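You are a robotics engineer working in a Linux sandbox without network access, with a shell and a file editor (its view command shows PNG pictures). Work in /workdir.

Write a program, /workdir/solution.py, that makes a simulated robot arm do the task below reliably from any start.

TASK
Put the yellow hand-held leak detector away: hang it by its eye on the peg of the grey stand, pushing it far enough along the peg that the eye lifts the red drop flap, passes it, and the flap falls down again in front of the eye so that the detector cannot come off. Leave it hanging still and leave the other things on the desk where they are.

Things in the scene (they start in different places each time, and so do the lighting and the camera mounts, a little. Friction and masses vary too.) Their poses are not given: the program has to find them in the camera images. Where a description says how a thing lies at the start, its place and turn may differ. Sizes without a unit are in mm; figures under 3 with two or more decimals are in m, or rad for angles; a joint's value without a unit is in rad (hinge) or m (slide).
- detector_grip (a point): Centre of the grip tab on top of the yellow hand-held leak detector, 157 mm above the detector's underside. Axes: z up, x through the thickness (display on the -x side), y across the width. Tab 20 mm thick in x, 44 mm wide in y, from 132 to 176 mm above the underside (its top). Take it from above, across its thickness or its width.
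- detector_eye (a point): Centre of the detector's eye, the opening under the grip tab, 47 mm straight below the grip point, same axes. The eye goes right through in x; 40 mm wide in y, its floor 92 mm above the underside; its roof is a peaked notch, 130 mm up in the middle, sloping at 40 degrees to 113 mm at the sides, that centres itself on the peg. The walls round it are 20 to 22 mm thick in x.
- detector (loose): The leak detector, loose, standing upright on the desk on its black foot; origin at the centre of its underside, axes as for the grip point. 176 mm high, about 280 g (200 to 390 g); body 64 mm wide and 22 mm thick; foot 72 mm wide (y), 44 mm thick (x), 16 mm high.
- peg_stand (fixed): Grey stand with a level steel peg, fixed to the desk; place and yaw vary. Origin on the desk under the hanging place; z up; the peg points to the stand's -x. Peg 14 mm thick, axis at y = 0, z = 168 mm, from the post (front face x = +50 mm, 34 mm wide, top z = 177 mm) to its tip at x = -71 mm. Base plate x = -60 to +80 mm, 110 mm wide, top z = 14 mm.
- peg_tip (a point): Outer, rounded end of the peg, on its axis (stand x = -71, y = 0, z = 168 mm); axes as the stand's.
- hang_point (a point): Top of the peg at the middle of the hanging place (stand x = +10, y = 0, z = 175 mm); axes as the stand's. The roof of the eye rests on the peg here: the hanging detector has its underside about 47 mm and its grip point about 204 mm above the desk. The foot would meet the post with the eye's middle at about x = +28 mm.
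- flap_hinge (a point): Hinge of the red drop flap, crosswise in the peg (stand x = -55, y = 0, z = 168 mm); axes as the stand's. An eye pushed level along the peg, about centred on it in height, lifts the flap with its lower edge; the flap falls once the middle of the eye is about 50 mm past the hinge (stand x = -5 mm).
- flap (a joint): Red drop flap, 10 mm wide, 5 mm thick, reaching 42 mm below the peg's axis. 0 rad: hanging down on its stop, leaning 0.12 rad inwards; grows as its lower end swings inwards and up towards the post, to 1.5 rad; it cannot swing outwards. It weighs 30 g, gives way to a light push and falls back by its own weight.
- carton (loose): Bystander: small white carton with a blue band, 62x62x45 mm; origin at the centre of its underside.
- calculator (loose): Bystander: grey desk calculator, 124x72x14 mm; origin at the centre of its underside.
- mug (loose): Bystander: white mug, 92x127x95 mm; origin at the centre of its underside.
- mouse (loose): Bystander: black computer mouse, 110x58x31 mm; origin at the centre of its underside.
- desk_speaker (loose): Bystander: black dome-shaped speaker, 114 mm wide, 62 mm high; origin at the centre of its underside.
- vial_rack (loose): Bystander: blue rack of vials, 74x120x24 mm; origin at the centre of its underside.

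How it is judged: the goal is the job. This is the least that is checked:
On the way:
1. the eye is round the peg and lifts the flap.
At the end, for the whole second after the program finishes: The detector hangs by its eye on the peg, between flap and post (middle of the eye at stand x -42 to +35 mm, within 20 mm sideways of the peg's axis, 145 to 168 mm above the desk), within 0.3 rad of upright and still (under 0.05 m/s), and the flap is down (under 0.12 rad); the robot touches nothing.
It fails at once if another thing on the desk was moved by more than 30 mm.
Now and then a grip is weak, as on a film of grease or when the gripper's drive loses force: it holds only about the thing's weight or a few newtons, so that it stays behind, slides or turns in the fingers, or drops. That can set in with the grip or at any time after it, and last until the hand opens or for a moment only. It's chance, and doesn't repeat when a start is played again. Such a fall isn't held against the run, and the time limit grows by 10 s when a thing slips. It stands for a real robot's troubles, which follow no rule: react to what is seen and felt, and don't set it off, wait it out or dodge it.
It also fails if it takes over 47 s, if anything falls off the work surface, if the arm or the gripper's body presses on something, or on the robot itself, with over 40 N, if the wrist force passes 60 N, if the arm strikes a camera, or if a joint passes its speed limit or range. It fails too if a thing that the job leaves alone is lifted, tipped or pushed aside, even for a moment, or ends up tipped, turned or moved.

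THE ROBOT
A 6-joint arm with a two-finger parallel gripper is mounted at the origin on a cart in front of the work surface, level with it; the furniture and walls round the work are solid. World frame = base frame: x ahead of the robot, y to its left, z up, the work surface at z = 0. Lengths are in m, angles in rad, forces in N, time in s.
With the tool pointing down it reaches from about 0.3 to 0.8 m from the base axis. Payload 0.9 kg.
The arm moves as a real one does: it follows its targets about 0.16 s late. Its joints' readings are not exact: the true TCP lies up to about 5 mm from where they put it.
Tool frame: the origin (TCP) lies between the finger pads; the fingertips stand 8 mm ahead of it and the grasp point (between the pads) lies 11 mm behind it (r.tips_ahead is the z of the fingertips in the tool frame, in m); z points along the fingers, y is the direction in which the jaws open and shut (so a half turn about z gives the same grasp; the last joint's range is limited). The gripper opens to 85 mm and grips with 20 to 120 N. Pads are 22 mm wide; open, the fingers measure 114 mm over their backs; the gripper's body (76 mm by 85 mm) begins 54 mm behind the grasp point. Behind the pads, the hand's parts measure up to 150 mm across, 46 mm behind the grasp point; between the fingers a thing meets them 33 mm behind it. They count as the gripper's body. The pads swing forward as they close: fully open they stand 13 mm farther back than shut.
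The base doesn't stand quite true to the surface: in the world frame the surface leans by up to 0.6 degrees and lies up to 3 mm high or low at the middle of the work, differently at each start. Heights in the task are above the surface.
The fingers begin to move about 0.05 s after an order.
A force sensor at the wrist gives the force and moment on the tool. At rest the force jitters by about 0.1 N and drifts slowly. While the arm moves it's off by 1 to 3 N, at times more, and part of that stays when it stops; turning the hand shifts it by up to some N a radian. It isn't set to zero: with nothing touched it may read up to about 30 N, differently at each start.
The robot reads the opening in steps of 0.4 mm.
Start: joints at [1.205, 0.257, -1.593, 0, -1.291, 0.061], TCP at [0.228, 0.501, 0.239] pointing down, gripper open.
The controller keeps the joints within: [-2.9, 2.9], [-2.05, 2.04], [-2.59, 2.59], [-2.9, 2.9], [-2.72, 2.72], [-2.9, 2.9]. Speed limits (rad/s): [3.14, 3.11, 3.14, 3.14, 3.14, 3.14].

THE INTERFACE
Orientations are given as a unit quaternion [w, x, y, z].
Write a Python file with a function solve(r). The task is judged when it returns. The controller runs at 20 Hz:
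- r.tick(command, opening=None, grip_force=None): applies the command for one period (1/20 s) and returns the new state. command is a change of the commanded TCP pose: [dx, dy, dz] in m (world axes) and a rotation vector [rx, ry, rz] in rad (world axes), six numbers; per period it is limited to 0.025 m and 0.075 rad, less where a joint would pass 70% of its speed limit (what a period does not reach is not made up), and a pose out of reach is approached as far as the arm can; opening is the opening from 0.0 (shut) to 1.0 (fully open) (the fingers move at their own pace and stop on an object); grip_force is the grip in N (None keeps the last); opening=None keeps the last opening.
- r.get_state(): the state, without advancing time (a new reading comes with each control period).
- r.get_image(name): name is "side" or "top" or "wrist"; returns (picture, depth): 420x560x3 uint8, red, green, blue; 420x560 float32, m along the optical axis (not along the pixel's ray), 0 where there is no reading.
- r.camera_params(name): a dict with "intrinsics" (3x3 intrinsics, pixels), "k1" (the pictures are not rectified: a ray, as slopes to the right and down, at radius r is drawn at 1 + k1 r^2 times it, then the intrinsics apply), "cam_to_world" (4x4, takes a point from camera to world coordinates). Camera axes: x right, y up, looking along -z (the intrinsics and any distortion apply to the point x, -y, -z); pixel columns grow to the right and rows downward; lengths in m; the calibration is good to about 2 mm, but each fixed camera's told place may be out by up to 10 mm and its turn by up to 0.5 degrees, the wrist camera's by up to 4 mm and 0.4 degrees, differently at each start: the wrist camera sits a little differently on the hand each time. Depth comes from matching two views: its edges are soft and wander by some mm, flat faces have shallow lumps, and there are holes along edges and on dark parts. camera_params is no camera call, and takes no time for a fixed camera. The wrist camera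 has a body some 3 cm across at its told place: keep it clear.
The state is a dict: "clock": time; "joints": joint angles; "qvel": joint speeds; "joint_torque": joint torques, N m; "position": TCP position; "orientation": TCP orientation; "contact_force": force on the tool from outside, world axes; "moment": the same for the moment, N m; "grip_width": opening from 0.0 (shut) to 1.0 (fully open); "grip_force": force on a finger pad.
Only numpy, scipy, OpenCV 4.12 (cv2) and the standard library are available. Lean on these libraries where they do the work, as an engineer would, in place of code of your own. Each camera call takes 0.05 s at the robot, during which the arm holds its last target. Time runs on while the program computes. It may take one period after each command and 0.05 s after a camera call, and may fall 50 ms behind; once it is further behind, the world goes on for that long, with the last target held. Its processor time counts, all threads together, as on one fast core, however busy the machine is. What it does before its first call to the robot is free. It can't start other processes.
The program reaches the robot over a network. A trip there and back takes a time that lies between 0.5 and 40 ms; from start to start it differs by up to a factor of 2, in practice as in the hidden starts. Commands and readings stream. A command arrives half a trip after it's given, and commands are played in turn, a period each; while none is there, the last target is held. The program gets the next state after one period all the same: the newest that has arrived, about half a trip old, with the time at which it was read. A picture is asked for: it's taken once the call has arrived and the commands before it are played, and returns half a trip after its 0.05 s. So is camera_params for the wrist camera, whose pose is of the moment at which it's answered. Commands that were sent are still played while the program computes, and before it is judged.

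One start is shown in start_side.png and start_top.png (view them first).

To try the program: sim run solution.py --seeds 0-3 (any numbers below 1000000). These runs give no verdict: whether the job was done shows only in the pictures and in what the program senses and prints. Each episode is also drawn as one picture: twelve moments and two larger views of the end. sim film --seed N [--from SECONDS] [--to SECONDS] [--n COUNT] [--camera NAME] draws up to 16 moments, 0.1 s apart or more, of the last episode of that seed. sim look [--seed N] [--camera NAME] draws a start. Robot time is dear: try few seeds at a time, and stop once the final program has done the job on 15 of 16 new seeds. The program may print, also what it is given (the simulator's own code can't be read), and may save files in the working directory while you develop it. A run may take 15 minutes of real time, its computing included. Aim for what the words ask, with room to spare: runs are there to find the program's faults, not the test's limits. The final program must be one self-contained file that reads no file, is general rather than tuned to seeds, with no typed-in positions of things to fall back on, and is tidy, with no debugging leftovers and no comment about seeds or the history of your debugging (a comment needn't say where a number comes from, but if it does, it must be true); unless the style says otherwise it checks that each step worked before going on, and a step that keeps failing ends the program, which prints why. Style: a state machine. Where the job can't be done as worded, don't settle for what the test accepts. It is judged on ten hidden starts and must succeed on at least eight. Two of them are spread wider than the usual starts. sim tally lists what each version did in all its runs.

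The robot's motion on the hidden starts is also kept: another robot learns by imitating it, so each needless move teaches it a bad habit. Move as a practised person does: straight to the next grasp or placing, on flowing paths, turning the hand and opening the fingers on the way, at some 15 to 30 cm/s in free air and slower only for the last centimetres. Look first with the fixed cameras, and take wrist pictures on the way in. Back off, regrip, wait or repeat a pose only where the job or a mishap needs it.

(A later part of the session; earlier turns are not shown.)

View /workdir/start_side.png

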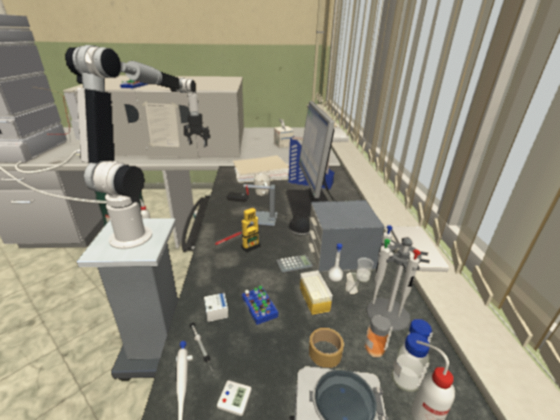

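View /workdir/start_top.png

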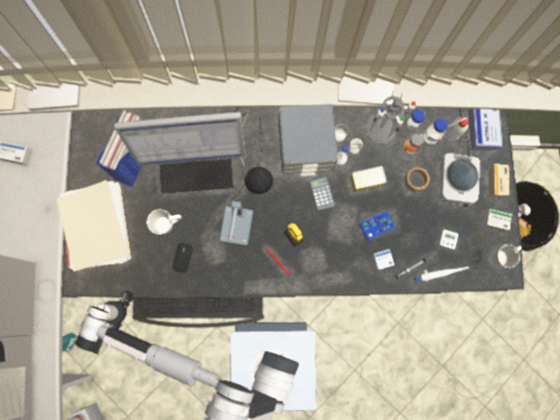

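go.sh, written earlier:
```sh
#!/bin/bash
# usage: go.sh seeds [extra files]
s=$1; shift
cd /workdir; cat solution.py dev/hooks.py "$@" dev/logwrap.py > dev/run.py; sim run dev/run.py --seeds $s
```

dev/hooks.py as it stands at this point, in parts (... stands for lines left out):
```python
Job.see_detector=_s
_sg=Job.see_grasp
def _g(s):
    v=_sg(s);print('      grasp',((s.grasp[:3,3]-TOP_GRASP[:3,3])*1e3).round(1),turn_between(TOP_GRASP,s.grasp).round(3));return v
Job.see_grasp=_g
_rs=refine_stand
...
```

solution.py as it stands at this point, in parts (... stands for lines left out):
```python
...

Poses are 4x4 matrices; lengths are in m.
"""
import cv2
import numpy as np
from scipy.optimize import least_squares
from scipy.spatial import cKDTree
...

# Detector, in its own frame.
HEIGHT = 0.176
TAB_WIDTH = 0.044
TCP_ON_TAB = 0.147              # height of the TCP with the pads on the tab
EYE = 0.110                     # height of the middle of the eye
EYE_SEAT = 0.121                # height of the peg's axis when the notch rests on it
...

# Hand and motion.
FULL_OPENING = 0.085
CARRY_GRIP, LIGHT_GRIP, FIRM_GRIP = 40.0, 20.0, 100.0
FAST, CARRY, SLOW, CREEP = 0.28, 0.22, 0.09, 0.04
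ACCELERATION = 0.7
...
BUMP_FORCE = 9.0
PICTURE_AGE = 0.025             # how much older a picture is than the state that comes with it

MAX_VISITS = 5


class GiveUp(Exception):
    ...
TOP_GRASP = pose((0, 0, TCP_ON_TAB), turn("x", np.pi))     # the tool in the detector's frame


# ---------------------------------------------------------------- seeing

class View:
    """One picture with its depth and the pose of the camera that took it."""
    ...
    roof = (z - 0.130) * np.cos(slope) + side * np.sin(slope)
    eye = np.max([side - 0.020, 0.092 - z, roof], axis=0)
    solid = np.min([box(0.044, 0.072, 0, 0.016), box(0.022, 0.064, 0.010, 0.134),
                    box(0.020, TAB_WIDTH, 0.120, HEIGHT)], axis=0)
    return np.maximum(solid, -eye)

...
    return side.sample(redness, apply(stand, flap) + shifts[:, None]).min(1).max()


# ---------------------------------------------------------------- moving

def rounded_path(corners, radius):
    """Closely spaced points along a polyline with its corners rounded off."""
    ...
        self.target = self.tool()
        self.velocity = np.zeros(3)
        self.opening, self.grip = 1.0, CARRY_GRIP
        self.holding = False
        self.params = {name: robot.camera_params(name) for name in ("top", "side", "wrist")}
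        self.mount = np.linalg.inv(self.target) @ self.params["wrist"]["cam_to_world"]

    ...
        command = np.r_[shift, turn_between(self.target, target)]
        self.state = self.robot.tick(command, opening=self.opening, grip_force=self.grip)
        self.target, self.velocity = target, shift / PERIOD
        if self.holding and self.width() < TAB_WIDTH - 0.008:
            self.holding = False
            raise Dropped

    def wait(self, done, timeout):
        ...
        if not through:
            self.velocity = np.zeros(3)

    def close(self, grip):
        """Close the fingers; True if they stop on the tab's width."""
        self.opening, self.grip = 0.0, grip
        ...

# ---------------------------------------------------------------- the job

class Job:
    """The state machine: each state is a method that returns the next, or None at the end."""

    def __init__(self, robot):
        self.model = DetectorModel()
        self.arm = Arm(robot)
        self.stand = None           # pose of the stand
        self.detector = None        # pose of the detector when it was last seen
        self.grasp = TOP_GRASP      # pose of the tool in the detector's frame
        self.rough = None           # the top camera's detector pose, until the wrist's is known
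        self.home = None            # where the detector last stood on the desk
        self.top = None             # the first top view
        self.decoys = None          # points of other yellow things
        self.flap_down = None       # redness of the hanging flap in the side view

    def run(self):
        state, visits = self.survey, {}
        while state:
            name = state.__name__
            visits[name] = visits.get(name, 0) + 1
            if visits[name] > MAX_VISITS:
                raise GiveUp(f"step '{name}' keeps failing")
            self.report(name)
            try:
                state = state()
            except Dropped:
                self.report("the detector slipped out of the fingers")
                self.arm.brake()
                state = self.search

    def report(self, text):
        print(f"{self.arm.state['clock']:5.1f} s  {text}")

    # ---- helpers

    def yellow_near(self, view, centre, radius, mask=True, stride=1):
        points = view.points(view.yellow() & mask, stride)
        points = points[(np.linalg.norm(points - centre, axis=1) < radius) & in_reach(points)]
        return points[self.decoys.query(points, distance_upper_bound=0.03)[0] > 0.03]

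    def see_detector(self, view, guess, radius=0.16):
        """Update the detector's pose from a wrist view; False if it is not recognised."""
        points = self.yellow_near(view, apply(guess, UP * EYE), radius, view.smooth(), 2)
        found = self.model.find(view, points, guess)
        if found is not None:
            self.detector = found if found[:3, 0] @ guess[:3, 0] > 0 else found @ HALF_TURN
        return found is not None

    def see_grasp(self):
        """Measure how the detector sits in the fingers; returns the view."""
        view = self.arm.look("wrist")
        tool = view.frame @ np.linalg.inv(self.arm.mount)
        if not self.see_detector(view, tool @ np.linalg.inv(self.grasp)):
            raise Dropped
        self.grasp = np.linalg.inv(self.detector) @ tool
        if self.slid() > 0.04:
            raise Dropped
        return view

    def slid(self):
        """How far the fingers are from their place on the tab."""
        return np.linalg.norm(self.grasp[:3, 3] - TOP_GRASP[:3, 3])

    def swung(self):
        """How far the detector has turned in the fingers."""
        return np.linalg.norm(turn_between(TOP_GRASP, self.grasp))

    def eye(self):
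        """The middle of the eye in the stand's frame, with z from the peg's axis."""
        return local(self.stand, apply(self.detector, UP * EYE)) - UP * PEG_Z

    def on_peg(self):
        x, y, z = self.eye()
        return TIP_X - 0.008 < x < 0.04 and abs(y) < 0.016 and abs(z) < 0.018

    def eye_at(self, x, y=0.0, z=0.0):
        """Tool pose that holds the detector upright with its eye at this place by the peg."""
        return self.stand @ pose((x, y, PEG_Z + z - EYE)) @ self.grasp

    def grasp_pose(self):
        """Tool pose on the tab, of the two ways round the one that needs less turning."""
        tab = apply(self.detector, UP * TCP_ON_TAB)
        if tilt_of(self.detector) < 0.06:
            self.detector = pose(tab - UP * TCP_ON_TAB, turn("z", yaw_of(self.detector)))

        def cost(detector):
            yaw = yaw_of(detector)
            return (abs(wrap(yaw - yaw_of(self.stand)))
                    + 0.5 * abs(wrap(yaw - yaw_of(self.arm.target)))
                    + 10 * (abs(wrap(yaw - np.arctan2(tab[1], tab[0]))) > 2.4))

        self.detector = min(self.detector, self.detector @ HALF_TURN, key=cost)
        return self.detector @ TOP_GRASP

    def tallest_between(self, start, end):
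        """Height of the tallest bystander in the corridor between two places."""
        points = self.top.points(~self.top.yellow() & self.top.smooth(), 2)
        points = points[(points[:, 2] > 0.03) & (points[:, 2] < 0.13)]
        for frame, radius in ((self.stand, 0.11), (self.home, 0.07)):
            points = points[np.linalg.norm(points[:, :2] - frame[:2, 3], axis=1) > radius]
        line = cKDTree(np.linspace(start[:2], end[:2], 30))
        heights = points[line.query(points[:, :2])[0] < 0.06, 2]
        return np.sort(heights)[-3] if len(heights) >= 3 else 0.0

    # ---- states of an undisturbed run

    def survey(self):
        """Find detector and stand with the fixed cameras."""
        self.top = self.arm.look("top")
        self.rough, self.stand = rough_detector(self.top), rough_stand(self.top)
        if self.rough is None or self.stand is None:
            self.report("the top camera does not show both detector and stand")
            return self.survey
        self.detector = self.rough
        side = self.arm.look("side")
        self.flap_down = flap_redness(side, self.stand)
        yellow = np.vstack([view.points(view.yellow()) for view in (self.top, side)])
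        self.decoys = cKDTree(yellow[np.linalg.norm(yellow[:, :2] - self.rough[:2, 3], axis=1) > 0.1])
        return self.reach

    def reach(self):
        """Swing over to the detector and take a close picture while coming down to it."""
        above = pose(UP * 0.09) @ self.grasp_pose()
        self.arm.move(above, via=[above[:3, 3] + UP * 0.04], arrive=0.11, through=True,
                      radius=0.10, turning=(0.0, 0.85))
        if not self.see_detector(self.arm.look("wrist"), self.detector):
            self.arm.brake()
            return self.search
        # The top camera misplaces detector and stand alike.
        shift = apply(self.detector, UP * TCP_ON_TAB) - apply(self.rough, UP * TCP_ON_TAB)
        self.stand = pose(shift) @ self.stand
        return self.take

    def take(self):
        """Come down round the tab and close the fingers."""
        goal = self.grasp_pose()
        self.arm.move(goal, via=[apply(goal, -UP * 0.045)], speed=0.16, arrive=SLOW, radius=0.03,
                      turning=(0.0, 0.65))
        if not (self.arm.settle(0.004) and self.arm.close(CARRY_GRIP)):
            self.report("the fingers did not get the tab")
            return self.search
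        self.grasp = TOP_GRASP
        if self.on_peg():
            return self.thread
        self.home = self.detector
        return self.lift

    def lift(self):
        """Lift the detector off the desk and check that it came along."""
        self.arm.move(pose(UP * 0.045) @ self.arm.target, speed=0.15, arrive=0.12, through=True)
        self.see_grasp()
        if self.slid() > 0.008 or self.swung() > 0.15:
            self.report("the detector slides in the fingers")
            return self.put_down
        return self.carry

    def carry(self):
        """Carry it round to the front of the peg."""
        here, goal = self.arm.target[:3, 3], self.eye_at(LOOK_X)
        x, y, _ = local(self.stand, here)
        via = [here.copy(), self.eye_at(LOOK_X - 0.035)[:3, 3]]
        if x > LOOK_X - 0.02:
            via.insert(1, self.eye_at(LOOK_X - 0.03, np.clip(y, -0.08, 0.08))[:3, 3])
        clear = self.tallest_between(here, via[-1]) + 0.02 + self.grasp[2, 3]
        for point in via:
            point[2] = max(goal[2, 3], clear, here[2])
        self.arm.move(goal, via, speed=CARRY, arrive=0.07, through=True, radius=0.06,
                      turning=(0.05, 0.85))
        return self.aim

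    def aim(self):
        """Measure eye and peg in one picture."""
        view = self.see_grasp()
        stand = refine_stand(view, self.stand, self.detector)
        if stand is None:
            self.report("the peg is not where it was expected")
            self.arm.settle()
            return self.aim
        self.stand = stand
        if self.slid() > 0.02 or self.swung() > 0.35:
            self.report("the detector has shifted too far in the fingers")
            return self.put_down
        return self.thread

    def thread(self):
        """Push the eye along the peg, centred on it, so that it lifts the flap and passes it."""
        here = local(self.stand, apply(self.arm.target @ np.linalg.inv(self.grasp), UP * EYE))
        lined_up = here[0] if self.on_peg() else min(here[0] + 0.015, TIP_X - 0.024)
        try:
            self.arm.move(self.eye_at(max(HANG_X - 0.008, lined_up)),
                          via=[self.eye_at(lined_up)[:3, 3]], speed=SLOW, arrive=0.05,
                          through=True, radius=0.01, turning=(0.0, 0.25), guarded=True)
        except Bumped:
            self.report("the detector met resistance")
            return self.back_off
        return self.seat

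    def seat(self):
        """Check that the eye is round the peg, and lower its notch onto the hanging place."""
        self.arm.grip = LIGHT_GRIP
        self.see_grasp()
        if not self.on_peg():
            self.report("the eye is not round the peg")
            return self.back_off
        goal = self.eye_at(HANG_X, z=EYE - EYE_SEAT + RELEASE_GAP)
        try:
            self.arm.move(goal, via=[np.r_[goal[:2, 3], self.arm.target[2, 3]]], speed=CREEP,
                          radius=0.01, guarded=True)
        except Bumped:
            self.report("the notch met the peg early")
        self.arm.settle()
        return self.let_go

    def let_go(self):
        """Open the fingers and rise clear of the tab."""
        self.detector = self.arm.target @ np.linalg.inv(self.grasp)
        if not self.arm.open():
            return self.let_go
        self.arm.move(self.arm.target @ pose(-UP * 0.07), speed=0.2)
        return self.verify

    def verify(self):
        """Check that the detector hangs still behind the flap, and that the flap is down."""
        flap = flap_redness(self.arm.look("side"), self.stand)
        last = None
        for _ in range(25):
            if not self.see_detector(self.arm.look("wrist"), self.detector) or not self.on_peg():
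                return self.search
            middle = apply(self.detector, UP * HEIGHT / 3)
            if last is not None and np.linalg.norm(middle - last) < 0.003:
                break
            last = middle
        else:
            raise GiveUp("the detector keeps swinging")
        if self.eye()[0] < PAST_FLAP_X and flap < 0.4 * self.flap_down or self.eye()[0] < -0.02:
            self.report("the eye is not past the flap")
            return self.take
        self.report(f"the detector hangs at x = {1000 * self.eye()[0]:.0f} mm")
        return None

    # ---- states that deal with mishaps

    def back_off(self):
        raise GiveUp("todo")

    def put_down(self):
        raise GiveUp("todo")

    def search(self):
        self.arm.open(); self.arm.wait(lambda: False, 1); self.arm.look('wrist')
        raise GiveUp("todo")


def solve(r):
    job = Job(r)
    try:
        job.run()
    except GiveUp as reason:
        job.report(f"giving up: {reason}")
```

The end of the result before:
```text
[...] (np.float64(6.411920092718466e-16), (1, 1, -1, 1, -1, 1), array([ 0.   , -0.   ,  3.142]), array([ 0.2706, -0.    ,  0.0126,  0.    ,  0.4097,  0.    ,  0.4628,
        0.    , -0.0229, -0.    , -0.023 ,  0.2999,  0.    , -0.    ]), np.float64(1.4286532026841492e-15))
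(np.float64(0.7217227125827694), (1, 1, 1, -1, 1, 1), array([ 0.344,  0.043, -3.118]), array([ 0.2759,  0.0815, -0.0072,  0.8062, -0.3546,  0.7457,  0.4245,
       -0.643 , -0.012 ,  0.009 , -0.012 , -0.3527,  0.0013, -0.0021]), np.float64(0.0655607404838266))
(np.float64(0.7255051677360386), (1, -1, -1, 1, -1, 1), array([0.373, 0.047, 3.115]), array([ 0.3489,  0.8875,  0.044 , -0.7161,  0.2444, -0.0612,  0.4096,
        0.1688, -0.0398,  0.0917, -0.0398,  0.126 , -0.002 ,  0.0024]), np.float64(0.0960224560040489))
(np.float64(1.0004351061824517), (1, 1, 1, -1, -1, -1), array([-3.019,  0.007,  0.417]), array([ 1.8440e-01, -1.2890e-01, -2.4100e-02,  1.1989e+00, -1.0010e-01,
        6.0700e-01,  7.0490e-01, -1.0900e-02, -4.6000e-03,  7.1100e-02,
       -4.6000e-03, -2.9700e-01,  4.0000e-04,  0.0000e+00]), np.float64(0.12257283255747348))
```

```bash
cd /workdir; python - <<'E'
s=open('solution.py').read()
def rep(a,b,n=1):
    global s
    assert s.count(a)>=1,a
    s=s.replace(a,b)
def between(a,b,new):
    global s
    i=s.index(a);j=s.index(b,i);s=s[:i]+new+s[j:]
rep('CARRY_GRIP, LIGHT_GRIP, FIRM_GRIP = 40.0, 20.0, 100.0','CARRY_GRIP, FIRM_GRIP = 25.0, 80.0')
rep('TAB_WIDTH = 0.044\n','TAB_WIDTH, TAB_THICKNESS = 0.044, 0.020\n')
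rep('box(0.020, TAB_WIDTH','box(TAB_THICKNESS, TAB_WIDTH')
rep('''MAX_VISITS = 5
''','''LOOKOUT_Z = 0.24                # the fingertips clear detector and stand with the TCP this high

# Each joint's axis and the link that follows it, fitted to the arm's own readings.
CHAIN = np.array([[(0, 0, 1), (0, 0.0126, 0.2706)], [(0, 1, 0), (0, 0, 0.4097)],
                  [(0, -1, 0), (0, 0, 0.4628)], [(0, 0, 1), (0, -0.0459, 0)],
                  [(0, -1, 0), (0, 0, 0.3)], [(0, 0, 1), (0, 0, 0)]])
# Joint ranges that keep off the stops, the singular poses and the arm's own links.
JOINT_LOW = np.array([-2.7, -1.2, -2.5, -2.7, -2.2, -2.75])
JOINT_HIGH = np.array([2.7, 1.5, -0.4, 2.7, -0.3, 2.75])

# Spheres (x, y, z, radius) round the open hand with wrist and camera, and round the detector.
HAND_SPHERES = np.array(
    [(0, side * y, z, radius) for side in (-1, 1) for y, z, radius in
     ((0.048, -0.012, 0.013), (0.052, -0.035, 0.018), (0.055, -0.06, 0.022), (0.03, -0.08, 0.03))]
    + [(0, 0, z, 0.05) for z in (-0.105, -0.15, -0.2, -0.25)]
    + [(0, 0, -0.3, 0.085), (0.083, 0.01, -0.134, 0.027)])
DETECTOR_SPHERES = np.array([(0, y, z, 0.022) for y in (-0.016, 0.016)
                             for z in (0.016, 0.05, 0.085, 0.12)])

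MAX_VISITS = 6
''')
rep('''# ---------------------------------------------------------------- seeing
''','''def raised(frame, height):
    """The same pose, lifted to the given height if it is lower."""
    return pose(UP * max(height - frame[2, 3], 0)) @ frame


def poses_along(keys):
    """Poses at short steps along straight moves from each key pose to the next."""
    for start, end in zip(keys, keys[1:]):
        shift, spin = end[:3, 3] - start[:3, 3], turn_between(start, end)
        steps = int(max(np.linalg.norm(shift) / 0.025, np.linalg.norm(spin) / 0.2)) + 1
        for part in np.arange(1, steps + 1) / steps:
            yield pose(start[:3, 3] + part * shift, cv2.Rodrigues(part * spin)[0] @ start[:3, :3])


def kinematics(joints):
    """Tool pose and Jacobian."""
    frame, axes, origins = np.eye(4), [], []
    for angle, (axis, link) in zip(joints, CHAIN):
        axes.append(frame[:3, :3] @ axis)
        origins.append(frame[:3, 3])
        rotation = cv2.Rodrigues(axis * angle)[0]
        frame = frame @ pose(rotation @ link, rotation)
    return frame @ HALF_TURN, np.c_[np.cross(axes, frame[:3, 3] - origins), axes].T


def joints_after(joints, keys):
    """The joints at the end of a route, or None if the arm cannot follow it."""
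    for goal in poses_along(keys):
        for _ in range(2):
            frame, jacobian = kinematics(joints)
            error = np.r_[goal[:3, 3] - frame[:3, 3], turn_between(frame, goal)]
            joints = joints + np.linalg.lstsq(jacobian, error, rcond=1e-3)[0]
        if np.any((joints < JOINT_LOW) | (joints > JOINT_HIGH)):
            return None
    return joints


# ---------------------------------------------------------------- seeing
''')
rep('''# ---------------------------------------------------------------- moving
''','''class Surroundings:
    """What stands on the desk apart from the detector, as columns of points."""

    CELL = 0.008

    def __init__(self, overview, sightings, stand):
        close = []
        for view, detector in sightings:
            points = view.points(view.smooth() & (view.depth > 0.2), 3)
            points = points[in_reach(points) & (points[:, 2] < 0.13)]
            close.append(points[detector_distance(local(detector, points)) > 0.015])
        close = np.vstack(close)
        self.plane = least_squares(lambda c: self.height(close[::40], c) - close[::40, 2],
                                   np.zeros(3), loss="cauchy", f_scale=0.001).x
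        rise = close[:, 2] - self.height(close)
        self.seen_desk = cKDTree(close[np.abs(rise) < 0.004, :2][::4])
        tops = self.cell_tops(np.vstack([close[rise > 0.005], overview]))
        self.footprint = cKDTree(tops[:, :2])

        peg = np.linspace((TIP_X, 0, PEG_Z), (0.07, 0, PEG_Z), 20)
        flap = np.linspace((HINGE_X, 0, PEG_Z - 0.042), (HINGE_X, 0, PEG_Z), 6)
        post = np.mgrid[0.05:0.08:4j, -0.017:0.017:4j, 0:0.177:20j].reshape(3, -1).T
        plate = np.mgrid[-0.06:0.08:15j, -0.055:0.055:12j, 0.014:0.014:1j].reshape(3, -1).T
        tops = tops[np.linalg.norm(tops[:, :2] - stand[:2, 3], axis=1) > 0.1]
        columns = [tops[tops[:, 2] > drop] - UP * drop for drop in np.arange(0, 0.6, 0.012)]
        self.solid = cKDTree(np.vstack(columns + [apply(stand, np.vstack([peg, flap, post, plate]))]))

    def cell_tops(self, points):
        """The highest point in each grid cell that holds more than a stray one."""
        points = points[np.argsort(-points[:, 2])]
        _, first, count = np.unique(np.round(points[:, :2] / self.CELL), axis=0,
                                    return_index=True, return_counts=True)
        return points[first[count > 1]]

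    def height(self, points, plane=None):
        """Height of the desk under the points."""
        plane = self.plane if plane is None else plane
        return points[..., :2] @ plane[:2] + plane[2]

    def clear(self, keys, grasp=None):
        """Whether the hand, and the detector if it is held, touch nothing along a route."""
        spheres = HAND_SPHERES
        if grasp is not None:
            held = np.c_[local(grasp, DETECTOR_SPHERES[:, :3]), DETECTOR_SPHERES[:, 3]]
            spheres = np.vstack([spheres, held])
        centres = np.array([apply(tool, spheres[:, :3]) for tool in poses_along(keys)])
        above_desk = centres[..., 2] - self.height(centres) - spheres[:, 3]
        return (above_desk[:, :len(HAND_SPHERES)].min() > 0
                and (self.solid.query(centres)[0] - spheres[:, 3]).min() > 0.002)

    def free_spots(self, near, stand):
        """Places on bare desk, well clear of the stand, nearest first."""
        spots = near[:2] + np.mgrid[-12:13, -12:13].reshape(2, -1).T * 0.02
        rim = spots[:, None] + 0.05 * np.array([(1, 0), (-1, 0), (0, 1), (0, -1), (0, 0)])
        spots = spots[(self.footprint.query(spots)[0] > 0.052)
                      & (self.seen_desk.query(rim)[0].max(1) < 0.03)
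                      & (np.linalg.norm(spots - stand[:2, 3], axis=1) > 0.13)
                      & (np.abs(np.linalg.norm(spots, axis=1) - 0.52) < 0.16)]
        spots = spots[np.argsort(np.linalg.norm(spots - near[:2], axis=1))]
        return np.c_[spots, self.height(spots)]


# ---------------------------------------------------------------- moving
''')
rep('''        self.holding = False
        self.params''','''        self.held_width = None      # width of what the fingers hold
        self.params''')
rep('''        if self.holding and self.width() < TAB_WIDTH - 0.008:
            self.holding = False
''','''        if self.held_width and self.width() < self.held_width - 0.008:
            self.held_width = None
''')
between('    def close(self, grip)','    def look(','''    def close(self, grip, width=TAB_WIDTH):
        """Close the fingers; True if they stop at the expected width."""
        self.opening, self.grip = 0.0, grip
        self.wait(lambda: self.state["grip_force"] > 0.6 * grip or self.width() < width / 2, 0.9)
        self.held_width = width if abs(self.width() - width) < 0.005 else None
        return self.held_width is not None

    def open(self):
        self.opening, self.held_width = 1.0, None
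        if not self.wait(lambda: self.width() > TAB_WIDTH + 0.016, 2.0):
            raise GiveUp("the fingers do not open")

    def can_follow(self, *keys):
        return joints_after(self.state["joints"], [self.tool(), *keys]) is not None

''')
between('class Job:','def solve(r)','''class Job:
    """The state machine: each state is a method that returns the next, or None at the end."""

    def __init__(self, robot):
        self.model = DetectorModel()
        self.arm = Arm(robot)
        self.stand = None           # pose of the stand
        self.detector = None        # pose of the detector when it was last seen
        self.grasp = TOP_GRASP      # pose of the tool in the detector's frame, as measured
        self.taken = TOP_GRASP      # the same, as it was when the fingers closed
        self.home = None            # pose in which the detector was last taken from the desk
        self.overview = None        # points of the taller things, from the top camera
        self.decoys = None          # points of other yellow things
        self.flap_down = None       # redness of the hanging flap in the side view
        self.sightings = []         # wrist views of the desk, with the detector's pose in each

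    def run(self):
        state, visits = self.survey, Counter()
        while state:
            name = state.__name__
            visits[name] += 1
            if visits[name] > MAX_VISITS:
                raise GiveUp(f"step '{name}' keeps failing")
            self.report(name)
            try:
                state = state()
            except Dropped:
                self.report("the detector slipped out of the fingers")
                self.arm.brake()
                state = self.search

    def report(self, text):
        print(f"{self.arm.state['clock']:5.1f} s  {text}")

    # ---- measuring

    def yellow_points(self, view, mask=True, stride=1):
        """Yellow points that were not there on other things at the start."""
        points = view.points(view.yellow() & mask, stride)
        points = points[in_reach(points)]
        return points[self.decoys.query(points, distance_upper_bound=0.03)[0] > 0.03]

    def see_detector(self, view, guess, radius=0.16):
        """Update the detector's pose from a wrist view; False if it is not recognised."""
        points = self.yellow_points(view, view.smooth(), 2)
        points = points[np.linalg.norm(points - apply(guess, UP * EYE), axis=1) < radius]
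        found = self.model.find(view, points, guess)
        if found is None:
            return False
        self.detector = found if found[:3, 0] @ guess[:3, 0] > 0 else found @ HALF_TURN
        if view.frame[2, 3] > 0.28:
            self.sightings.append((view, self.detector))
        return True

    def see_at_rest(self, radius=0.16):
        """Watch the detector until it is still; False if it is not seen or does not stop."""
        last, misses = None, 0
        for _ in range(20):
            kept = len(self.sightings)
            if self.see_detector(self.arm.look("wrist"), self.detector, radius):
                ends = apply(self.detector, [UP * 0.04, UP * HEIGHT])
                if last is not None and np.linalg.norm(ends - last, axis=1).max() < 0.003:
                    return True
                last = ends
                del self.sightings[kept:]
            else:
                last, misses = None, misses + 1
                if misses == 2:
                    break
        return False

    def see_grasp(self):
        """Measure how the detector sits in the fingers; returns the view."""
        for _ in range(2):
            view = self.arm.look("wrist")
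            tool = view.frame @ np.linalg.inv(self.arm.mount)
            if self.see_detector(view, tool @ np.linalg.inv(self.grasp)):
                self.grasp = np.linalg.inv(self.detector) @ tool
                if self.slid() < 0.04:
                    return view
        raise Dropped

    def slid(self):
        """How far the detector has slid in the fingers."""
        return np.linalg.norm(self.grasp[:3, 3] - self.taken[:3, 3])

    def swung(self):
        """How far the detector has turned in the fingers."""
        return np.linalg.norm(turn_between(self.taken, self.grasp))

    def held(self):
        """Pose of the held detector once the arm has reached its target."""
        return self.arm.target @ np.linalg.inv(self.grasp)

    def eye(self):
        """The middle of the eye in the stand's frame, with z from the peg's axis."""
        return local(self.stand, apply(self.detector, UP * EYE)) - UP * PEG_Z

    def on_peg(self):
        x, y, z = self.eye()
        return TIP_X - 0.008 < x < 0.04 and abs(y) < 0.016 and abs(z) < 0.018

    def surroundings(self):
        return Surroundings(self.overview, self.sightings, self.stand)

    # ---- planning

    def eye_at(self, x, y=0.0, z=0.0):
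        """Tool pose that holds the detector upright with its eye at this place by the peg."""
        return self.stand @ pose((x, y, PEG_Z + z - EYE)) @ self.grasp

    def choose_side(self):
        """Of the two ways round to take the tab, choose the one that needs less turning."""
        def turning(detector):
            return (abs(wrap(yaw_of(detector) - yaw_of(self.stand)))
                    + 0.5 * np.linalg.norm(turn_between(self.arm.target, detector @ TOP_GRASP)))

        better, other = sorted([self.detector, self.detector @ HALF_TURN], key=turning)
        possible = self.arm.can_follow(raised(better @ TOP_GRASP, LOOKOUT_Z))
        self.detector = better if possible else other

    def tab_grasp(self):
        """Tool pose on the tab; straight down unless the detector really leans."""
        goal = self.detector @ TOP_GRASP
        if tilt_of(self.detector) < 0.06:
            goal[:3, :3] = turn("z", yaw_of(self.detector)) @ TOP_GRASP[:3, :3]
        return goal

    def tallest_between(self, start, end):
        """Height of the tallest bystander in the corridor between two places."""
        points = self.overview[self.overview[:, 2] < 0.13]
        points = points[np.linalg.norm(points[:, :2] - self.stand[:2, 3], axis=1) > 0.11]
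        line = cKDTree(np.linspace(start[:2], end[:2], 30))
        heights = points[line.query(points[:, :2], distance_upper_bound=0.06)[0] < 0.06, 2]
        return np.sort(heights)[-5] if len(heights) >= 5 else 0.0

    def lying_grasps(self, desk):
        """Slanted tool poses on the tab of the fallen detector, each with the tab's width."""
        flat = abs(self.detector[2, 0]) > abs(self.detector[2, 1])
        for slant in np.radians([45, 35, 55, 25, 15, 5]):
            sides = [self.detector @ pose(rotation=turn("z", spin + (0 if flat else np.pi / 2)))
                     for spin in (0, np.pi)]
            for side in sorted(sides, key=lambda frame: -frame[2, 0]):
                pitch = np.sign(side[2, 0]) * max(tilt_of(side) - slant, 0)
                tool = side @ pose(UP * 0.156, turn("y", pitch) @ TOP_GRASP[:3, :3])
                lowest = 0.006 + 0.008 * np.cos(slant) + 0.011 * np.sin(slant)
                yield raised(tool, desk + lowest), TAB_WIDTH if flat else TAB_THICKNESS

    def set_down_route(self, around, start, joints, grasp):
        """Key poses from start that stand the held detector on bare desk, or None."""
        detector = start @ np.linalg.inv(grasp)
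        upright = Rotation.align_vectors(UP, detector[:3, 2])[0].as_matrix() @ detector[:3, :3]
        spots = around.free_spots(start[:3, 3], self.stand)
        for spot in spots[np.unique(np.geomspace(1, len(spots) + 1, 6).astype(int))[:-1] - 1]:
            for spin in np.radians([0, 45, -45, 90, -90, 135, -135]):
                end = pose(spot, turn("z", spin) @ upright) @ grasp
                over = raised(end, max(end[2, 3] + 0.045, start[2, 3]))
                if (around.clear([start, over, pose(UP * 0.015) @ end], grasp)
                        and joints_after(joints, [start, over, end]) is not None):
                    return over, end
        return None

    def pick_up_plan(self, around):
        """A grasp on the fallen detector from which it can be stood up, or None."""
        here = self.arm.target
        for tool, width in self.lying_grasps(around.height(self.detector[:3, 3])):
            near = tool @ pose(-UP * 0.06)
            way_in = [here, raised(near, LOOKOUT_Z), near, tool]
            lifted = pose(UP * 0.11) @ tool
            if not around.clear(way_in + [lifted]):
                continue
            joints = joints_after(self.arm.state["joints"], way_in + [lifted])
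            grasp = np.linalg.inv(self.detector) @ tool
            if joints is not None and self.set_down_route(around, lifted, joints, grasp):
                return grasp, width
        return None

    # ---- states of an undisturbed run

    def survey(self):
        """Find detector and stand with the fixed cameras."""
        top = self.arm.look("top")
        self.detector, self.stand = rough_detector(top), rough_stand(top)
        if self.detector is None or self.stand is None:
            self.report("the top camera does not show both detector and stand")
            return self.survey
        side = self.arm.look("side")
        self.flap_down = flap_redness(side, self.stand)

        def others(points, radius):
            return points[np.linalg.norm(points[:, :2] - self.detector[:2, 3], axis=1) > radius]

        self.decoys = cKDTree(others(np.vstack([v.points(v.yellow()) for v in (top, side)]), 0.1))
        points = others(top.points(), 0.065)
        on_desk = (points[:, 0] > 0.32) & (points[:, 0] < 1.0) & (np.abs(points[:, 1]) < 0.7)
        self.overview = points[on_desk & (points[:, 2] > 0.03)]
        return self.reach

    def reach(self):
        """Swing over to the detector and take a close picture while coming down to it."""
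        self.choose_side()
        rough = self.tab_grasp()
        above = raised(rough, LOOKOUT_Z)
        self.arm.move(above, via=[above[:3, 3] + UP * 0.04], arrive=0.11, through=True,
                      radius=0.10, turning=(0.0, 0.85))
        if not self.see_detector(self.arm.look("wrist"), self.detector):
            self.arm.brake()
            return self.search
        # The top camera misplaces detector and stand alike.
        self.stand = pose(self.tab_grasp()[:3, 3] - rough[:3, 3]) @ self.stand
        return self.take

    def take(self):
        """Come down round the tab and close the fingers."""
        goal = self.tab_grasp()
        x, y, z = local(goal, self.arm.target[:3, 3])
        via = [apply(goal, -UP * 0.045)]
        if z > -0.045:
            via = [apply(goal, (x, y, -0.045)), *via] if np.hypot(x, y) > 0.008 else []
        self.arm.move(goal, via, speed=0.16, arrive=SLOW, radius=0.03, turning=(0.0, 0.65))
        if not (self.arm.settle(0.004) and self.arm.close(CARRY_GRIP)):
            self.report("the fingers did not get the tab")
            return self.search
        self.grasp = self.taken = TOP_GRASP
        if self.on_peg():
            self.see_grasp()
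            return self.thread
        self.home = self.detector
        return self.lift

    def lift(self):
        """Lift the detector off the desk and check that it came along."""
        self.arm.move(pose(UP * 0.045) @ self.arm.target, speed=0.15, arrive=0.12, through=True)
        self.see_grasp()
        if self.slid() > 0.012 or self.swung() > 0.25:
            self.report("the detector slides in the fingers")
            return self.put_back
        return self.carry

    def carry(self):
        """Carry it round to the front of the peg."""
        here, goal = self.arm.target[:3, 3], self.eye_at(LOOK_X)
        x, y, _ = local(self.stand, here)
        via = [here.copy(), self.eye_at(LOOK_X - 0.035)[:3, 3]]
        if x > LOOK_X - 0.02 and abs(y) > 0.03:
            via.insert(1, self.eye_at(LOOK_X - 0.03, np.clip(y, -0.08, 0.08))[:3, 3])
        clear = self.tallest_between(here, via[-1]) + 0.02 + self.grasp[2, 3]
        for point in via:
            point[2] = max(goal[2, 3], clear, here[2])
        self.arm.move(goal, via, speed=CARRY, arrive=0.07, through=True, radius=0.06,
                      turning=(0.05, 0.85))
        return self.aim

    def aim(self):
        """Measure eye and peg in one picture."""
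        view = self.see_grasp()
        if self.slid() > 0.022 or self.swung() > 0.35:
            self.report("the detector has shifted too far in the fingers")
            self.arm.brake()
            return self.set_down
        stand = refine_stand(view, self.stand, self.detector)
        if stand is None:
            self.report("the peg is not where it was expected")
            self.arm.settle()
            return self.aim
        self.stand = stand
        return self.thread

    def thread(self):
        """Push the eye along the peg, centred on it, so that it lifts the flap and passes it."""
        x = local(self.stand, apply(self.held(), UP * EYE))[0]
        lined_up = x if self.on_peg() else min(x + 0.015, TIP_X - 0.024)
        try:
            self.arm.move(self.eye_at(max(HANG_X - 0.008, lined_up)),
                          via=[self.eye_at(lined_up)[:3, 3]], speed=SLOW, arrive=0.05,
                          through=True, radius=0.01, turning=(0.0, 0.25), guarded=True)
        except Bumped:
            self.report("the detector met resistance")
            return self.back_off
        return self.seat

    def seat(self):
        """Check that the eye is round the peg, and lower its notch onto the hanging place."""
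        self.see_grasp()
        if not self.on_peg():
            self.report("the eye is not round the peg")
            return self.back_off
        if self.slid() > 0.03 or self.swung() > 0.25:
            self.report("the detector lags behind the fingers")
            return self.let_go
        goal = self.eye_at(HANG_X, z=EYE - EYE_SEAT + RELEASE_GAP)
        try:
            self.arm.move(goal, via=[np.r_[goal[:2, 3], self.arm.target[2, 3]]], speed=CREEP,
                          radius=0.01, guarded=True)
        except Bumped:
            self.report("the notch met the peg early")
        return self.let_go

    def let_go(self):
        """Open the fingers and rise clear of the tab."""
        self.arm.settle()
        self.detector = self.held()
        self.arm.open()
        self.arm.move(self.arm.target @ pose(-UP * 0.07), speed=0.2)
        return self.verify

    def verify(self):
        """Check that the detector hangs still behind the flap, and that the flap is down."""
        flap_is_down = flap_redness(self.arm.look("side"), self.stand) > 0.4 * self.flap_down
        if not (self.see_at_rest() and self.on_peg()):
            self.report("the detector does not hang still on the peg")
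            return self.search
        x = self.eye()[0]
        if x < (PAST_FLAP_X - 0.02 if flap_is_down else HANG_X - 0.008):
            self.report("the eye is not past the flap")
            return self.take
        if not flap_is_down:
            self.report("the flap is not seen hanging down")
            return self.verify
        self.report(f"done: the detector hangs at x = {1000 * x:.0f} mm and the flap is down")
        return None

    # ---- states that deal with mishaps

    def back_off(self):
        """After a hitch at the peg, push on if the eye is round it, else withdraw and aim anew."""
        self.arm.settle()
        self.see_grasp()
        if self.on_peg():
            return self.seat if self.eye()[0] > PAST_FLAP_X else self.thread
        back = LOOK_X - max(self.eye()[0], local(self.stand, self.arm.target[:3, 3])[0])
        self.arm.move(pose(back * self.stand[:3, 0]) @ self.arm.target, speed=SLOW)
        self.arm.settle()
        return self.aim

    def put_back(self):
        """Stand the detector where it was just lifted from, to take it anew."""
        self.arm.settle()
        self.lower_onto(self.home[:3, 3])
        return self.search

    def set_down(self):
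        """Stand the held detector on the nearest bare desk, to take it anew."""
        route = self.set_down_route(self.surroundings(), self.arm.target, self.arm.state["joints"],
                                    self.grasp)
        if route is None:
            raise GiveUp("there is no place to stand the detector")
        over, end = route
        spot = (end @ np.linalg.inv(self.grasp))[:3, 3]
        self.arm.move(over, speed=CARRY)
        self.arm.settle()
        self.lower_onto(spot)
        self.arm.move(self.arm.target @ pose(-UP * 0.055), speed=0.2)
        self.choose_side()
        self.hover(raised(self.tab_grasp(), LOOKOUT_Z))
        return self.search

    def lower_onto(self, spot):
        """Bring the held detector upright down onto a spot below it, and let go."""
        self.see_grasp()
        if self.detector[2, 3] > spot[2] + 0.004:
            goal = pose(spot + UP * RELEASE_GAP, turn("z", yaw_of(self.detector))) @ self.grasp
            try:
                self.arm.move(goal, via=[goal[:3, 3] + UP * 0.01], speed=SLOW, arrive=CREEP / 2,
                              turning=(0.0, 0.6), guarded=True)
            except Bumped:
                self.report("the foot met the desk early")
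            self.arm.settle()
        self.detector = self.held()
        self.arm.open()

    def hover(self, goal):
        """Rise clear of everything and go to a pose above the desk."""
        start = self.arm.target
        climb = raised(start, goal[2, 3])[:3, 3]
        legs = np.linalg.norm([climb - start[:3, 3], goal[:3, 3] - climb], axis=1)
        self.arm.move(goal, via=[climb], speed=CARRY, radius=0.03,
                      turning=(0.7 * legs[0] / (legs.sum() + 1e-6), 1.0))
        self.arm.settle()

    def search(self):
        """Find out what has become of the detector, first from where the hand is."""
        self.arm.open()
        self.arm.settle()
        if self.see_at_rest(radius=0.4):
            aside = np.linalg.norm((apply(self.detector, UP * HEIGHT / 2) - self.arm.target[:3, 3])[:2])
            if tilt_of(self.detector) < 0.5 and aside < 0.12:
                self.choose_side()
                return self.take
            if aside < 0.04 and self.arm.target[2, 3] > LOOKOUT_Z - 0.01:
                return self.pick_up
            return self.look_over(apply(self.detector, UP * HEIGHT / 2))
        for name in ("wrist", "side", "top"):
            points = self.yellow_points(self.arm.look(name))
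            if len(points) > 40:
                return self.look_over(densest_clump(thinned(points, 500), 0.08).mean(0))
        self.report("no camera shows the detector")
        return self.look_over(self.arm.target[:3, 3] + self.stand[:3, 1] * 0.1)

    def look_over(self, place):
        """Put the hand, pointing down, over a place where the detector may be."""
        bearing = np.arctan2(place[1], place[0])
        yaw = bearing + np.clip(wrap(yaw_of(self.arm.target) - bearing), -1.6, 1.6)
        height = max(LOOKOUT_Z, place[2] + 0.13)
        self.hover(pose((*place[:2], height), turn("z", yaw) @ TOP_GRASP[:3, :3]))
        return self.search

    def pick_up(self):
        """Take the fallen detector by its tab with the hand slanted, and lift it."""
        around = self.surroundings()
        plan = self.pick_up_plan(around)
        if plan is None:
            raise GiveUp("the detector has fallen where the hand cannot get at its tab")
        grasp, width = plan
        near = self.detector @ grasp @ pose(-UP * 0.06)
        high = raised(near, LOOKOUT_Z)
        legs = np.linalg.norm(np.diff([p[:3, 3] for p in (self.arm.target, high, near)], axis=0), axis=1)
        self.arm.move(near, via=[high[:3, 3]], speed=CARRY, radius=0.03,
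                      turning=(0.0, (legs[0] + 0.02) / legs.sum()))
        self.arm.settle()
        if not self.see_detector(self.arm.look("wrist"), self.detector):
            return self.look_over(apply(self.detector, UP * HEIGHT / 2))
        try:
            self.arm.move(self.detector @ grasp, speed=SLOW, arrive=CREEP, guarded=True)
        except Bumped:
            self.report("the fingers touched early")
        self.arm.settle()
        if not self.arm.close(FIRM_GRIP, width):
            self.report("the fingers did not get the tab")
            self.arm.open()
            self.arm.move(near, speed=SLOW)
            return self.look_over(apply(self.detector, UP * HEIGHT / 2))
        self.grasp = self.taken = grasp
        self.arm.move(pose(UP * 0.11) @ self.arm.target, speed=0.15)
        self.see_grasp()
        return self.set_down


''')
rep('import cv2\n','from collections import Counter\n\nimport cv2\n')
open('solution.py','w').write(s)
E
sed -i 's/turn_between(TOP_GRASP,s.grasp)/turn_between(s.taken,s.grasp)/; s/TOP_GRASP\[:3,3\]/s.taken[:3,3]/' dev/hooks.py
cat > dev/drop.py <<'E'

# forced mishaps: open the fingers for N ticks at a given tick of a given state
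import os as _os
def _force(state, tick, n, opening=0.62):
    orig=getattr(Job,state); st={'k':None}
    def w(s):
        if st['k'] is None: st['k']=0
        return orig(s)
    w.__name__=state; setattr(Job,state,w)
    ostep=Arm.step
    def step(a,t):
        if st['k'] is not None: st['k']+=1
        keep=a.opening
        if st['k'] is not None and tick<=st['k']<tick+n:
            a.opening=opening
            if st['k']==tick: print('      FORCED',state,tick,n)
        try: ostep(a,t)
        finally: a.opening=keep
    Arm.step=step
_rng=np.random.default_rng()
E
echo "_force('carry',int(_rng.integers(8,28)),6)" > dev/f1.py
dev/go.sh 4-7 dev/drop.py dev/f1.py
```

```text
seed 4: ran (33.34 s, 0.48 s of it while the program computed)
  peaks (forces smoothed over 0.04 s; joint_speed as a share of its limit): {'wrist_N': 8.67, 'joint_speed': 0.54}
  printed:
      0.0 s  survey
          flap 0.171
      0.3 s  reach
          see True q 0.99 nfit 1 tab [ 0.5679 -0.1751  0.1449] yaw 0.451 tilt 0.016 eye [ -14.1 -195.9  -60.1]
      3.6 s  take
      5.0 s  lift
          see True q 0.95 nfit 1 tab [ 0.5655 -0.1748  0.1748] yaw 0.443 tilt 0.012 eye [ -33.3 -188.2  -28.1]
          grasp [ 1.6 -0.3 -1.2] [-0.005 -0.007  0.008]
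      5.5 s  carry
          FORCED carry 10 6
      6.5 s  the detector slipped out of the fingers
      6.7 s  search
          see True q 0.97 nfit 14 tab [0.4827 0.0721 0.0355] yaw 0.243 tilt 1.602 eye [-149.1    2.8 -129.2]
          see True q 0.98 nfit 1 tab [0.4828 0.072  0.0361] yaw 0.243 tilt 1.603 eye [-149.     2.7 -128.6]
      8.3 s  search
          see True q 0.97 nfit 1 tab [0.4829 0.0721 0.0368] yaw 0.246 tilt 1.601 eye [-148.8    2.9 -128. ]
          see True q 0.99 nfit 1 tab [0.4825 0.0721 0.036 ] yaw 0.252 tilt 1.603 eye [-149.     2.8 -128.7]
      8.5 s  pick_up
          see True q 0.87 nfit 1 tab [0.4811 0.0713 0.0316] yaw 0.247 tilt 1.597 eye [-150.4    1.6 -133.3]
          see True q 0.98 nfit 1 tab [0.4803 0.0707 0.1346] yaw 0.259 tilt 1.596 eye [-150.7    1.1  -30.3]
          grasp [ 1.4 -0.4  0.3] [-0.003  0.013 -0.02 ]
     14.1 s  set_down
          see True q 0.99 nfit 1 tab [0.48   0.1208 0.1951] yaw 0.224 tilt 0.019 eye [-178.3   82.5   -7.8]
          grasp [-0.2 -0.2  0.3] [ 0.002 -0.004 -0.035]
     20.7 s  search
          see True q 0.99 nfit 1 tab [0.4803 0.1195 0.1473] yaw 0.170 tilt 0.011 eye [-177.5   81.5  -55.6]
          see True q 0.98 nfit 1 tab [0.4804 0.1183 0.1474] yaw 0.165 tilt 0.009 eye [-177.4   81.   -55.5]
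     20.9 s  take
     22.3 s  lift
          see True q 0.96 nfit 1 tab [0.4808 0.1175 0.151 ] yaw 0.167 tilt 0.004 eye [-176.6   79.9  -51.9]
          grasp [-1.1  1.  25. ] [ 0.002 -0.    -0.003]
     22.9 s  the detector slides in the fingers
     22.9 s  put_back
     22.9 s  the detector slipped out of the fingers
     22.9 s  search
          see True q 0.99 nfit 1 tab [0.4805 0.1179 0.1474] yaw 0.174 tilt 0.017 eye [-177.    79.7  -55.5]
          see True q 0.99 nfit 1 tab [0.4806 0.1171 0.1474] yaw 0.167 tilt 0.012 eye [-176.8   79.2  -55.5]
     23.5 s  take
     24.6 s  lift
          see True q 0.96 nfit 1 tab [0.4807 0.1165 0.1509] yaw 0.166 tilt 0.006 eye [-176.5   78.9  -52. ]
          grasp [-0.9  0.6 25.2] [ 0.003 -0.003  0.   ]
     25.2 s  the detector slides in the fingers
     25.2 s  put_back
     25.3 s  the detector slipped out of the fingers
     25.3 s  search
          see True q 0.99 nfit 1 tab [0.4805 0.1161 0.1473] yaw 0.166 tilt 0.019 eye [-176.6   77.9  -55.5]
          see True q 0.98 nfit 1 tab [0.4805 0.1166 0.1473] yaw 0.161 tilt 0.022 eye [-176.7   78.3  -55.6]
     25.9 s  take
     27.0 s  lift
          see True q 0.97 nfit 1 tab [0.4798 0.1156 0.1756] yaw 0.170 tilt 0.013 eye [-177.6   78.   -27.3]
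          grasp [0.2 1.  1.3] [-0.006 -0.01  -0.009]
     27.5 s  carry
     28.4 s  aim
          see True q 0.97 nfit 1 tab [0.5186 0.0284 0.2049] yaw -0.209 tilt 0.014 eye [-120.9    0.3    2. ]
          grasp [0.3 0.9 1.2] [ 0.009 -0.008 -0.007]
          stand [ 0.6403  0.0033 -0.0007] -0.204 tip shift [3.2 1.1 1.4] dyaw 0.005
     28.5 s  thread
     30.0 s  seat
          see True q 0.95 nfit 1 tab [0.6373 0.0045 0.2045] yaw -0.206 tilt 0.008 eye [-3.2  0.9  0.2]
          grasp [0.4 0.5 1.3] [-0.    -0.009 -0.005]
     30.5 s  let_go
     31.8 s  verify
          flap 0.179
          see True q 0.99 nfit 1 tab [0.6517 0.0013 0.1943] yaw -0.190 tilt 0.019 eye [ 11.4  -0.3 -10. ]
          see True q 0.99 nfit 1 tab [6.516e-01 6.000e-04 1.937e-01] yaw -0.199 tilt 0.010 eye [ 11.3  -0.6 -10.6]
     32.0 s  done: the detector hangs at x = 11 mm and the flap is down
    LOG /workdir/dev/logs/23536274317.pkl
seed 5: stopped at 32.34 s: the force at the wrist passed 60 N (32.34 s, 0.88 s of it while the program computed)
  peaks (forces smoothed over 0.04 s; joint_speed as a share of its limit): {'wrist_N': 63.93, 'joint_speed': 0.7}
  printed:
      0.0 s  survey
          flap 0.183
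      0.3 s  reach
          see True q 0.99 nfit 1 tab [ 0.3755 -0.3279  0.1396] yaw 1.425 tilt 0.022 eye [-141.7 -462.   -65.4]
      3.9 s  take
      5.3 s  lift
          see True q 0.99 nfit 1 tab [ 0.3764 -0.3267  0.1457] yaw 1.424 tilt 0.014 eye [-149.1 -455.7  -51.9]
          grasp [-0.5  1.2 22.8] [0.014 0.005 0.001]
      5.8 s  the detector slides in the fingers
      5.8 s  put_back
      5.9 s  the detector slipped out of the fingers
      5.9 s  search
          see True q 0.99 nfit 1 tab [ 0.3746 -0.3263  0.1418] yaw 1.414 tilt 0.013 eye [-150.9 -455.4  -55.8]
          see True q 0.98 nfit 1 tab [ 0.3744 -0.3262  0.1417] yaw 1.416 tilt 0.014 eye [-151.1 -455.3  -55.9]
      6.4 s  take
      7.5 s  lift
          see True q 0.99 nfit 1 tab [ 0.3744 -0.3257  0.1685] yaw 1.415 tilt 0.017 eye [-152.2 -454.7  -29.1]
          grasp [0.  0.7 0.9] [-0.013  0.005  0.002]
      8.0 s  carry
          FORCED carry 24 6
      9.7 s  the detector slipped out of the fingers
      9.8 s  search
          see True q 0.76 nfit 14 tab [ 0.4483 -0.1842  0.0406] yaw 0.556 tilt 1.481 eye [ -64.2 -340.1 -123.3]
          see True q 0.79 nfit 14 tab [ 0.4481 -0.1837  0.0368] yaw 0.560 tilt 1.488 eye [ -64.2 -339.5 -126.8]
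          see True q 0.8 nfit 14 tab [ 0.4484 -0.1841  0.0406] yaw 0.556 tilt 1.488 eye [ -64. -340. -123.]
          see True q 0.79 nfit 14 tab [ 0.4485 -0.1845  0.0407] yaw 0.561 tilt 1.493 eye [ -63.8 -340.3 -122.8]
     13.0 s  search
          see True q 0.95 nfit 14 tab [ 0.505  -0.2671  0.0322] yaw 0.614 tilt 1.609 eye [ -47.  -360.6 -127. ]
          see True q 0.96 nfit 1 tab [ 0.5048 -0.2671  0.0316] yaw 0.613 tilt 1.608 eye [ -47.2 -360.7 -127.6]
     13.3 s  pick_up
          see True q 0.96 nfit 1 tab [ 0.5022 -0.2658  0.0248] yaw 0.614 tilt 1.607 eye [ -50.  -359.4 -134.5]
          see True q 0.99 nfit 1 tab [ 0.5015 -0.2661  0.1274] yaw 0.652 tilt 1.639 eye [ -51.6 -360.7  -30.6]
          grasp [0.7 1.3 0.2] [-0.033 -0.037  0.023]
     18.5 s  set_down
          see True q 0.99 nfit 1 tab [ 0.5053 -0.294   0.184 ] yaw 0.628 tilt 0.152 eye [ -26.4 -412.5  -13.2]
          grasp [0.8 1.1 0.3] [-0.037 -0.042  0.012]
     25.5 s  search
          see True q 0.97 nfit 1 tab [ 0.5116 -0.2922  0.1425] yaw -2.521 tilt 0.012 eye [ -16.3 -414.   -55.1]
          see True q 0.96 nfit 1 tab [ 0.5122 -0.2932  0.1422] yaw -2.512 tilt 0.033 eye [ -16.2 -414.3  -55.4]
     25.6 s  take
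     29.6 s  the fingers did not get the tab
     29.6 s  search
          see False q None nfit 0 tab [ 0.5122 -0.2932  0.1422] yaw 0.629 tilt 0.033 eye [ -16.2 -414.3  -55.4]
          see False q None nfit 0 tab [ 0.5122 -0.2932  0.1422] yaw 0.629 tilt 0.033 eye [ -16.2 -414.3  -55.4]
seed 6: ran (18.12 s, 0.15 s of it while the program computed)
  peaks (forces smoothed over 0.04 s; joint_speed as a share of its limit): {'wrist_N': 5.57, 'joint_speed': 0.32}
  printed:
      0.0 s  survey
          flap 0.164
      0.3 s  reach
          see True q 0.98 nfit 1 tab [ 0.4544 -0.3018  0.1492] yaw -1.210 tilt 0.009 eye [-147.9 -363.9  -55.8]
      3.9 s  take
      5.2 s  lift
          see True q 0.99 nfit 1 tab [ 0.4513 -0.3008  0.1762] yaw -1.212 tilt 0.015 eye [-148.6 -361.4  -31.1]
          grasp [1.1 2.1 1.1] [-0.007 -0.013  0.002]
      5.7 s  carry
          FORCED carry 21 6
      7.3 s  the detector slipped out of the fingers
      7.4 s  search
          see True q 0.96 nfit 1 tab [ 0.4496 -0.1285  0.1517] yaw -0.504 tilt 0.044 eye [-151.7 -188.9  -55.6]
          see True q 0.99 nfit 1 tab [ 0.4471 -0.1274  0.1519] yaw -0.467 tilt 0.007 eye [-152.9 -188.4  -55.4]
          see True q 0.99 nfit 1 tab [ 0.4471 -0.1275  0.1518] yaw -0.458 tilt 0.004 eye [-152.8 -188.5  -55.4]
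      9.6 s  search
          see True q 0.99 nfit 1 tab [ 0.4478 -0.1291  0.152 ] yaw -0.459 tilt 0.018 eye [-152.  -189.6  -55.2]
          see True q 0.98 nfit 1 tab [ 0.4478 -0.129   0.1522] yaw -0.469 tilt 0.019 eye [-151.9 -189.5  -55.1]
      9.8 s  take
     11.2 s  lift
          see True q 0.99 nfit 1 tab [ 0.4451 -0.1297  0.1812] yaw -0.466 tilt 0.013 eye [-155.  -190.4  -26. ]
          grasp [1.2 2.  0.7] [-0.006 -0.009 -0.004]
     11.7 s  carry
     13.1 s  aim
          see True q 0.99 nfit 1 tab [0.4798 0.0626 0.2083] yaw 0.001 tilt 0.005 eye [-119.9    1.6    1.1]
          grasp [1.2 0.9 0.7] [-0.01  -0.009 -0.004]
          stand [0.6078 0.058  0.0043] 0.014 tip shift [ 8.  -4.2  2.1] dyaw 0.014
     13.2 s  thread
     14.7 s  seat
          see True q 1.0 nfit 1 tab [0.6046 0.0571 0.2096] yaw 0.011 tilt 0.001 eye [-3.3 -0.8  0.3]
          grasp [1.2 1.9 0.7] [-0.012 -0.01  -0.001]
     15.3 s  let_go
     16.5 s  verify
          flap 0.161
          see True q 0.99 nfit 1 tab [0.6195 0.0566 0.199 ] yaw 0.012 tilt 0.026 eye [ 11.4  -0.7 -10.3]
          see True q 0.99 nfit 1 tab [0.6196 0.0563 0.1986] yaw 0.005 tilt 0.020 eye [ 11.5  -1.2 -10.8]
     16.8 s  done: the detector hangs at x = 12 mm and the flap is down
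    LOG /workdir/dev/logs/23513413408.pkl
seed 7: ran (17.87 s, 0.23 s of it while the program computed)
  peaks (forces smoothed over 0.04 s; joint_speed as a share of its limit): {'wrist_N': 9.42, 'joint_speed': 0.31}
  printed:
      0.0 s  survey
          flap 0.024
      0.3 s  reach
          see True q 0.97 nfit 1 tab [ 0.4793 -0.1437  0.144 ] yaw 0.381 tilt 0.019 eye [ -65.5 -405.   -60.9]
      3.4 s  take
      4.7 s  lift
          see True q 1.0 nfit 1 tab [ 0.4784 -0.1435  0.1743] yaw 0.378 tilt 0.012 eye [ -66.9 -392.8  -27.8]
          grasp [ 0.4  0.4 -1.9] [-0.009  0.002  0.003]
      5.2 s  carry
          FORCED carry 15 6
      6.5 s  the detector slipped out of the fingers
      6.6 s  search
          see True q 0.91 nfit 1 tab [ 0.4654 -0.0421  0.1521] yaw 0.324 tilt 0.143 eye [ -87.6 -288.   -49.6]
          see True q 0.95 nfit 1 tab [ 0.4681 -0.04    0.152 ] yaw 0.324 tilt 0.137 eye [ -85.8 -286.6  -49.7]
          see True q 0.95 nfit 1 tab [ 0.467  -0.0413  0.152 ] yaw 0.328 tilt 0.141 eye [ -86.6 -287.6  -49.7]
      8.8 s  search
          see True q 0.99 nfit 1 tab [ 0.4687 -0.0448  0.1513] yaw 0.305 tilt 0.146 eye [ -84.8 -290.8  -50.3]
          see True q 0.98 nfit 1 tab [ 0.4689 -0.0455  0.1513] yaw 0.309 tilt 0.141 eye [ -84.5 -291.7  -50.3]
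      9.0 s  take
     10.4 s  lift
          see True q 0.99 nfit 1 tab [ 0.468  -0.0447  0.1798] yaw 0.311 tilt 0.140 eye [ -85.6 -291.1  -21.8]
          grasp [0.3 0.6 1.2] [ 0.006 -0.005 -0.002]
     11.0 s  carry
     12.8 s  aim
          see True q 1.0 nfit 1 tab [0.4433 0.2536 0.2038] yaw -0.050 tilt 0.004 eye [-122.5    1.4    1.7]
          grasp [0.3 0.5 1.2] [ 0.01  -0.004 -0.   ]
          stand [0.5689 0.2578 0.0029] -0.106 tip shift [ 2.7 16.1  5.9] dyaw -0.054
     12.9 s  thread
     14.4 s  seat
          see True q 1.0 nfit 1 tab [0.566  0.258  0.2082] yaw -0.101 tilt 0.009 eye [-2.8  0.2  0.3]
          grasp [0.3 0.7 1.2] [ 0.    -0.004 -0.006]
     14.9 s  let_go
     16.2 s  verify
          flap 0.024
          see True q 0.99 nfit 1 tab [0.58   0.2568 0.1987] yaw -0.090 tilt 0.014 eye [11.2 -0.4 -9.2]
          see True q 0.99 nfit 1 tab [0.5801 0.2576 0.1979] yaw -0.096 tilt 0.016 eye [ 11.2   0.4 -10. ]
     16.5 s  done: the detector hangs at x = 11 mm and the flap is down
    LOG /workdir/dev/logs/23511124216.pkl
seed 4 drawn, picture: /workdir/pics/film_18_4.png
seed 5 drawn, picture: /workdir/pics/film_18_5.png
seed 6 drawn, picture: /workdir/pics/film_18_6.png
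seed 7 drawn, picture: /workdir/pics/film_18_7.png
4 run
```

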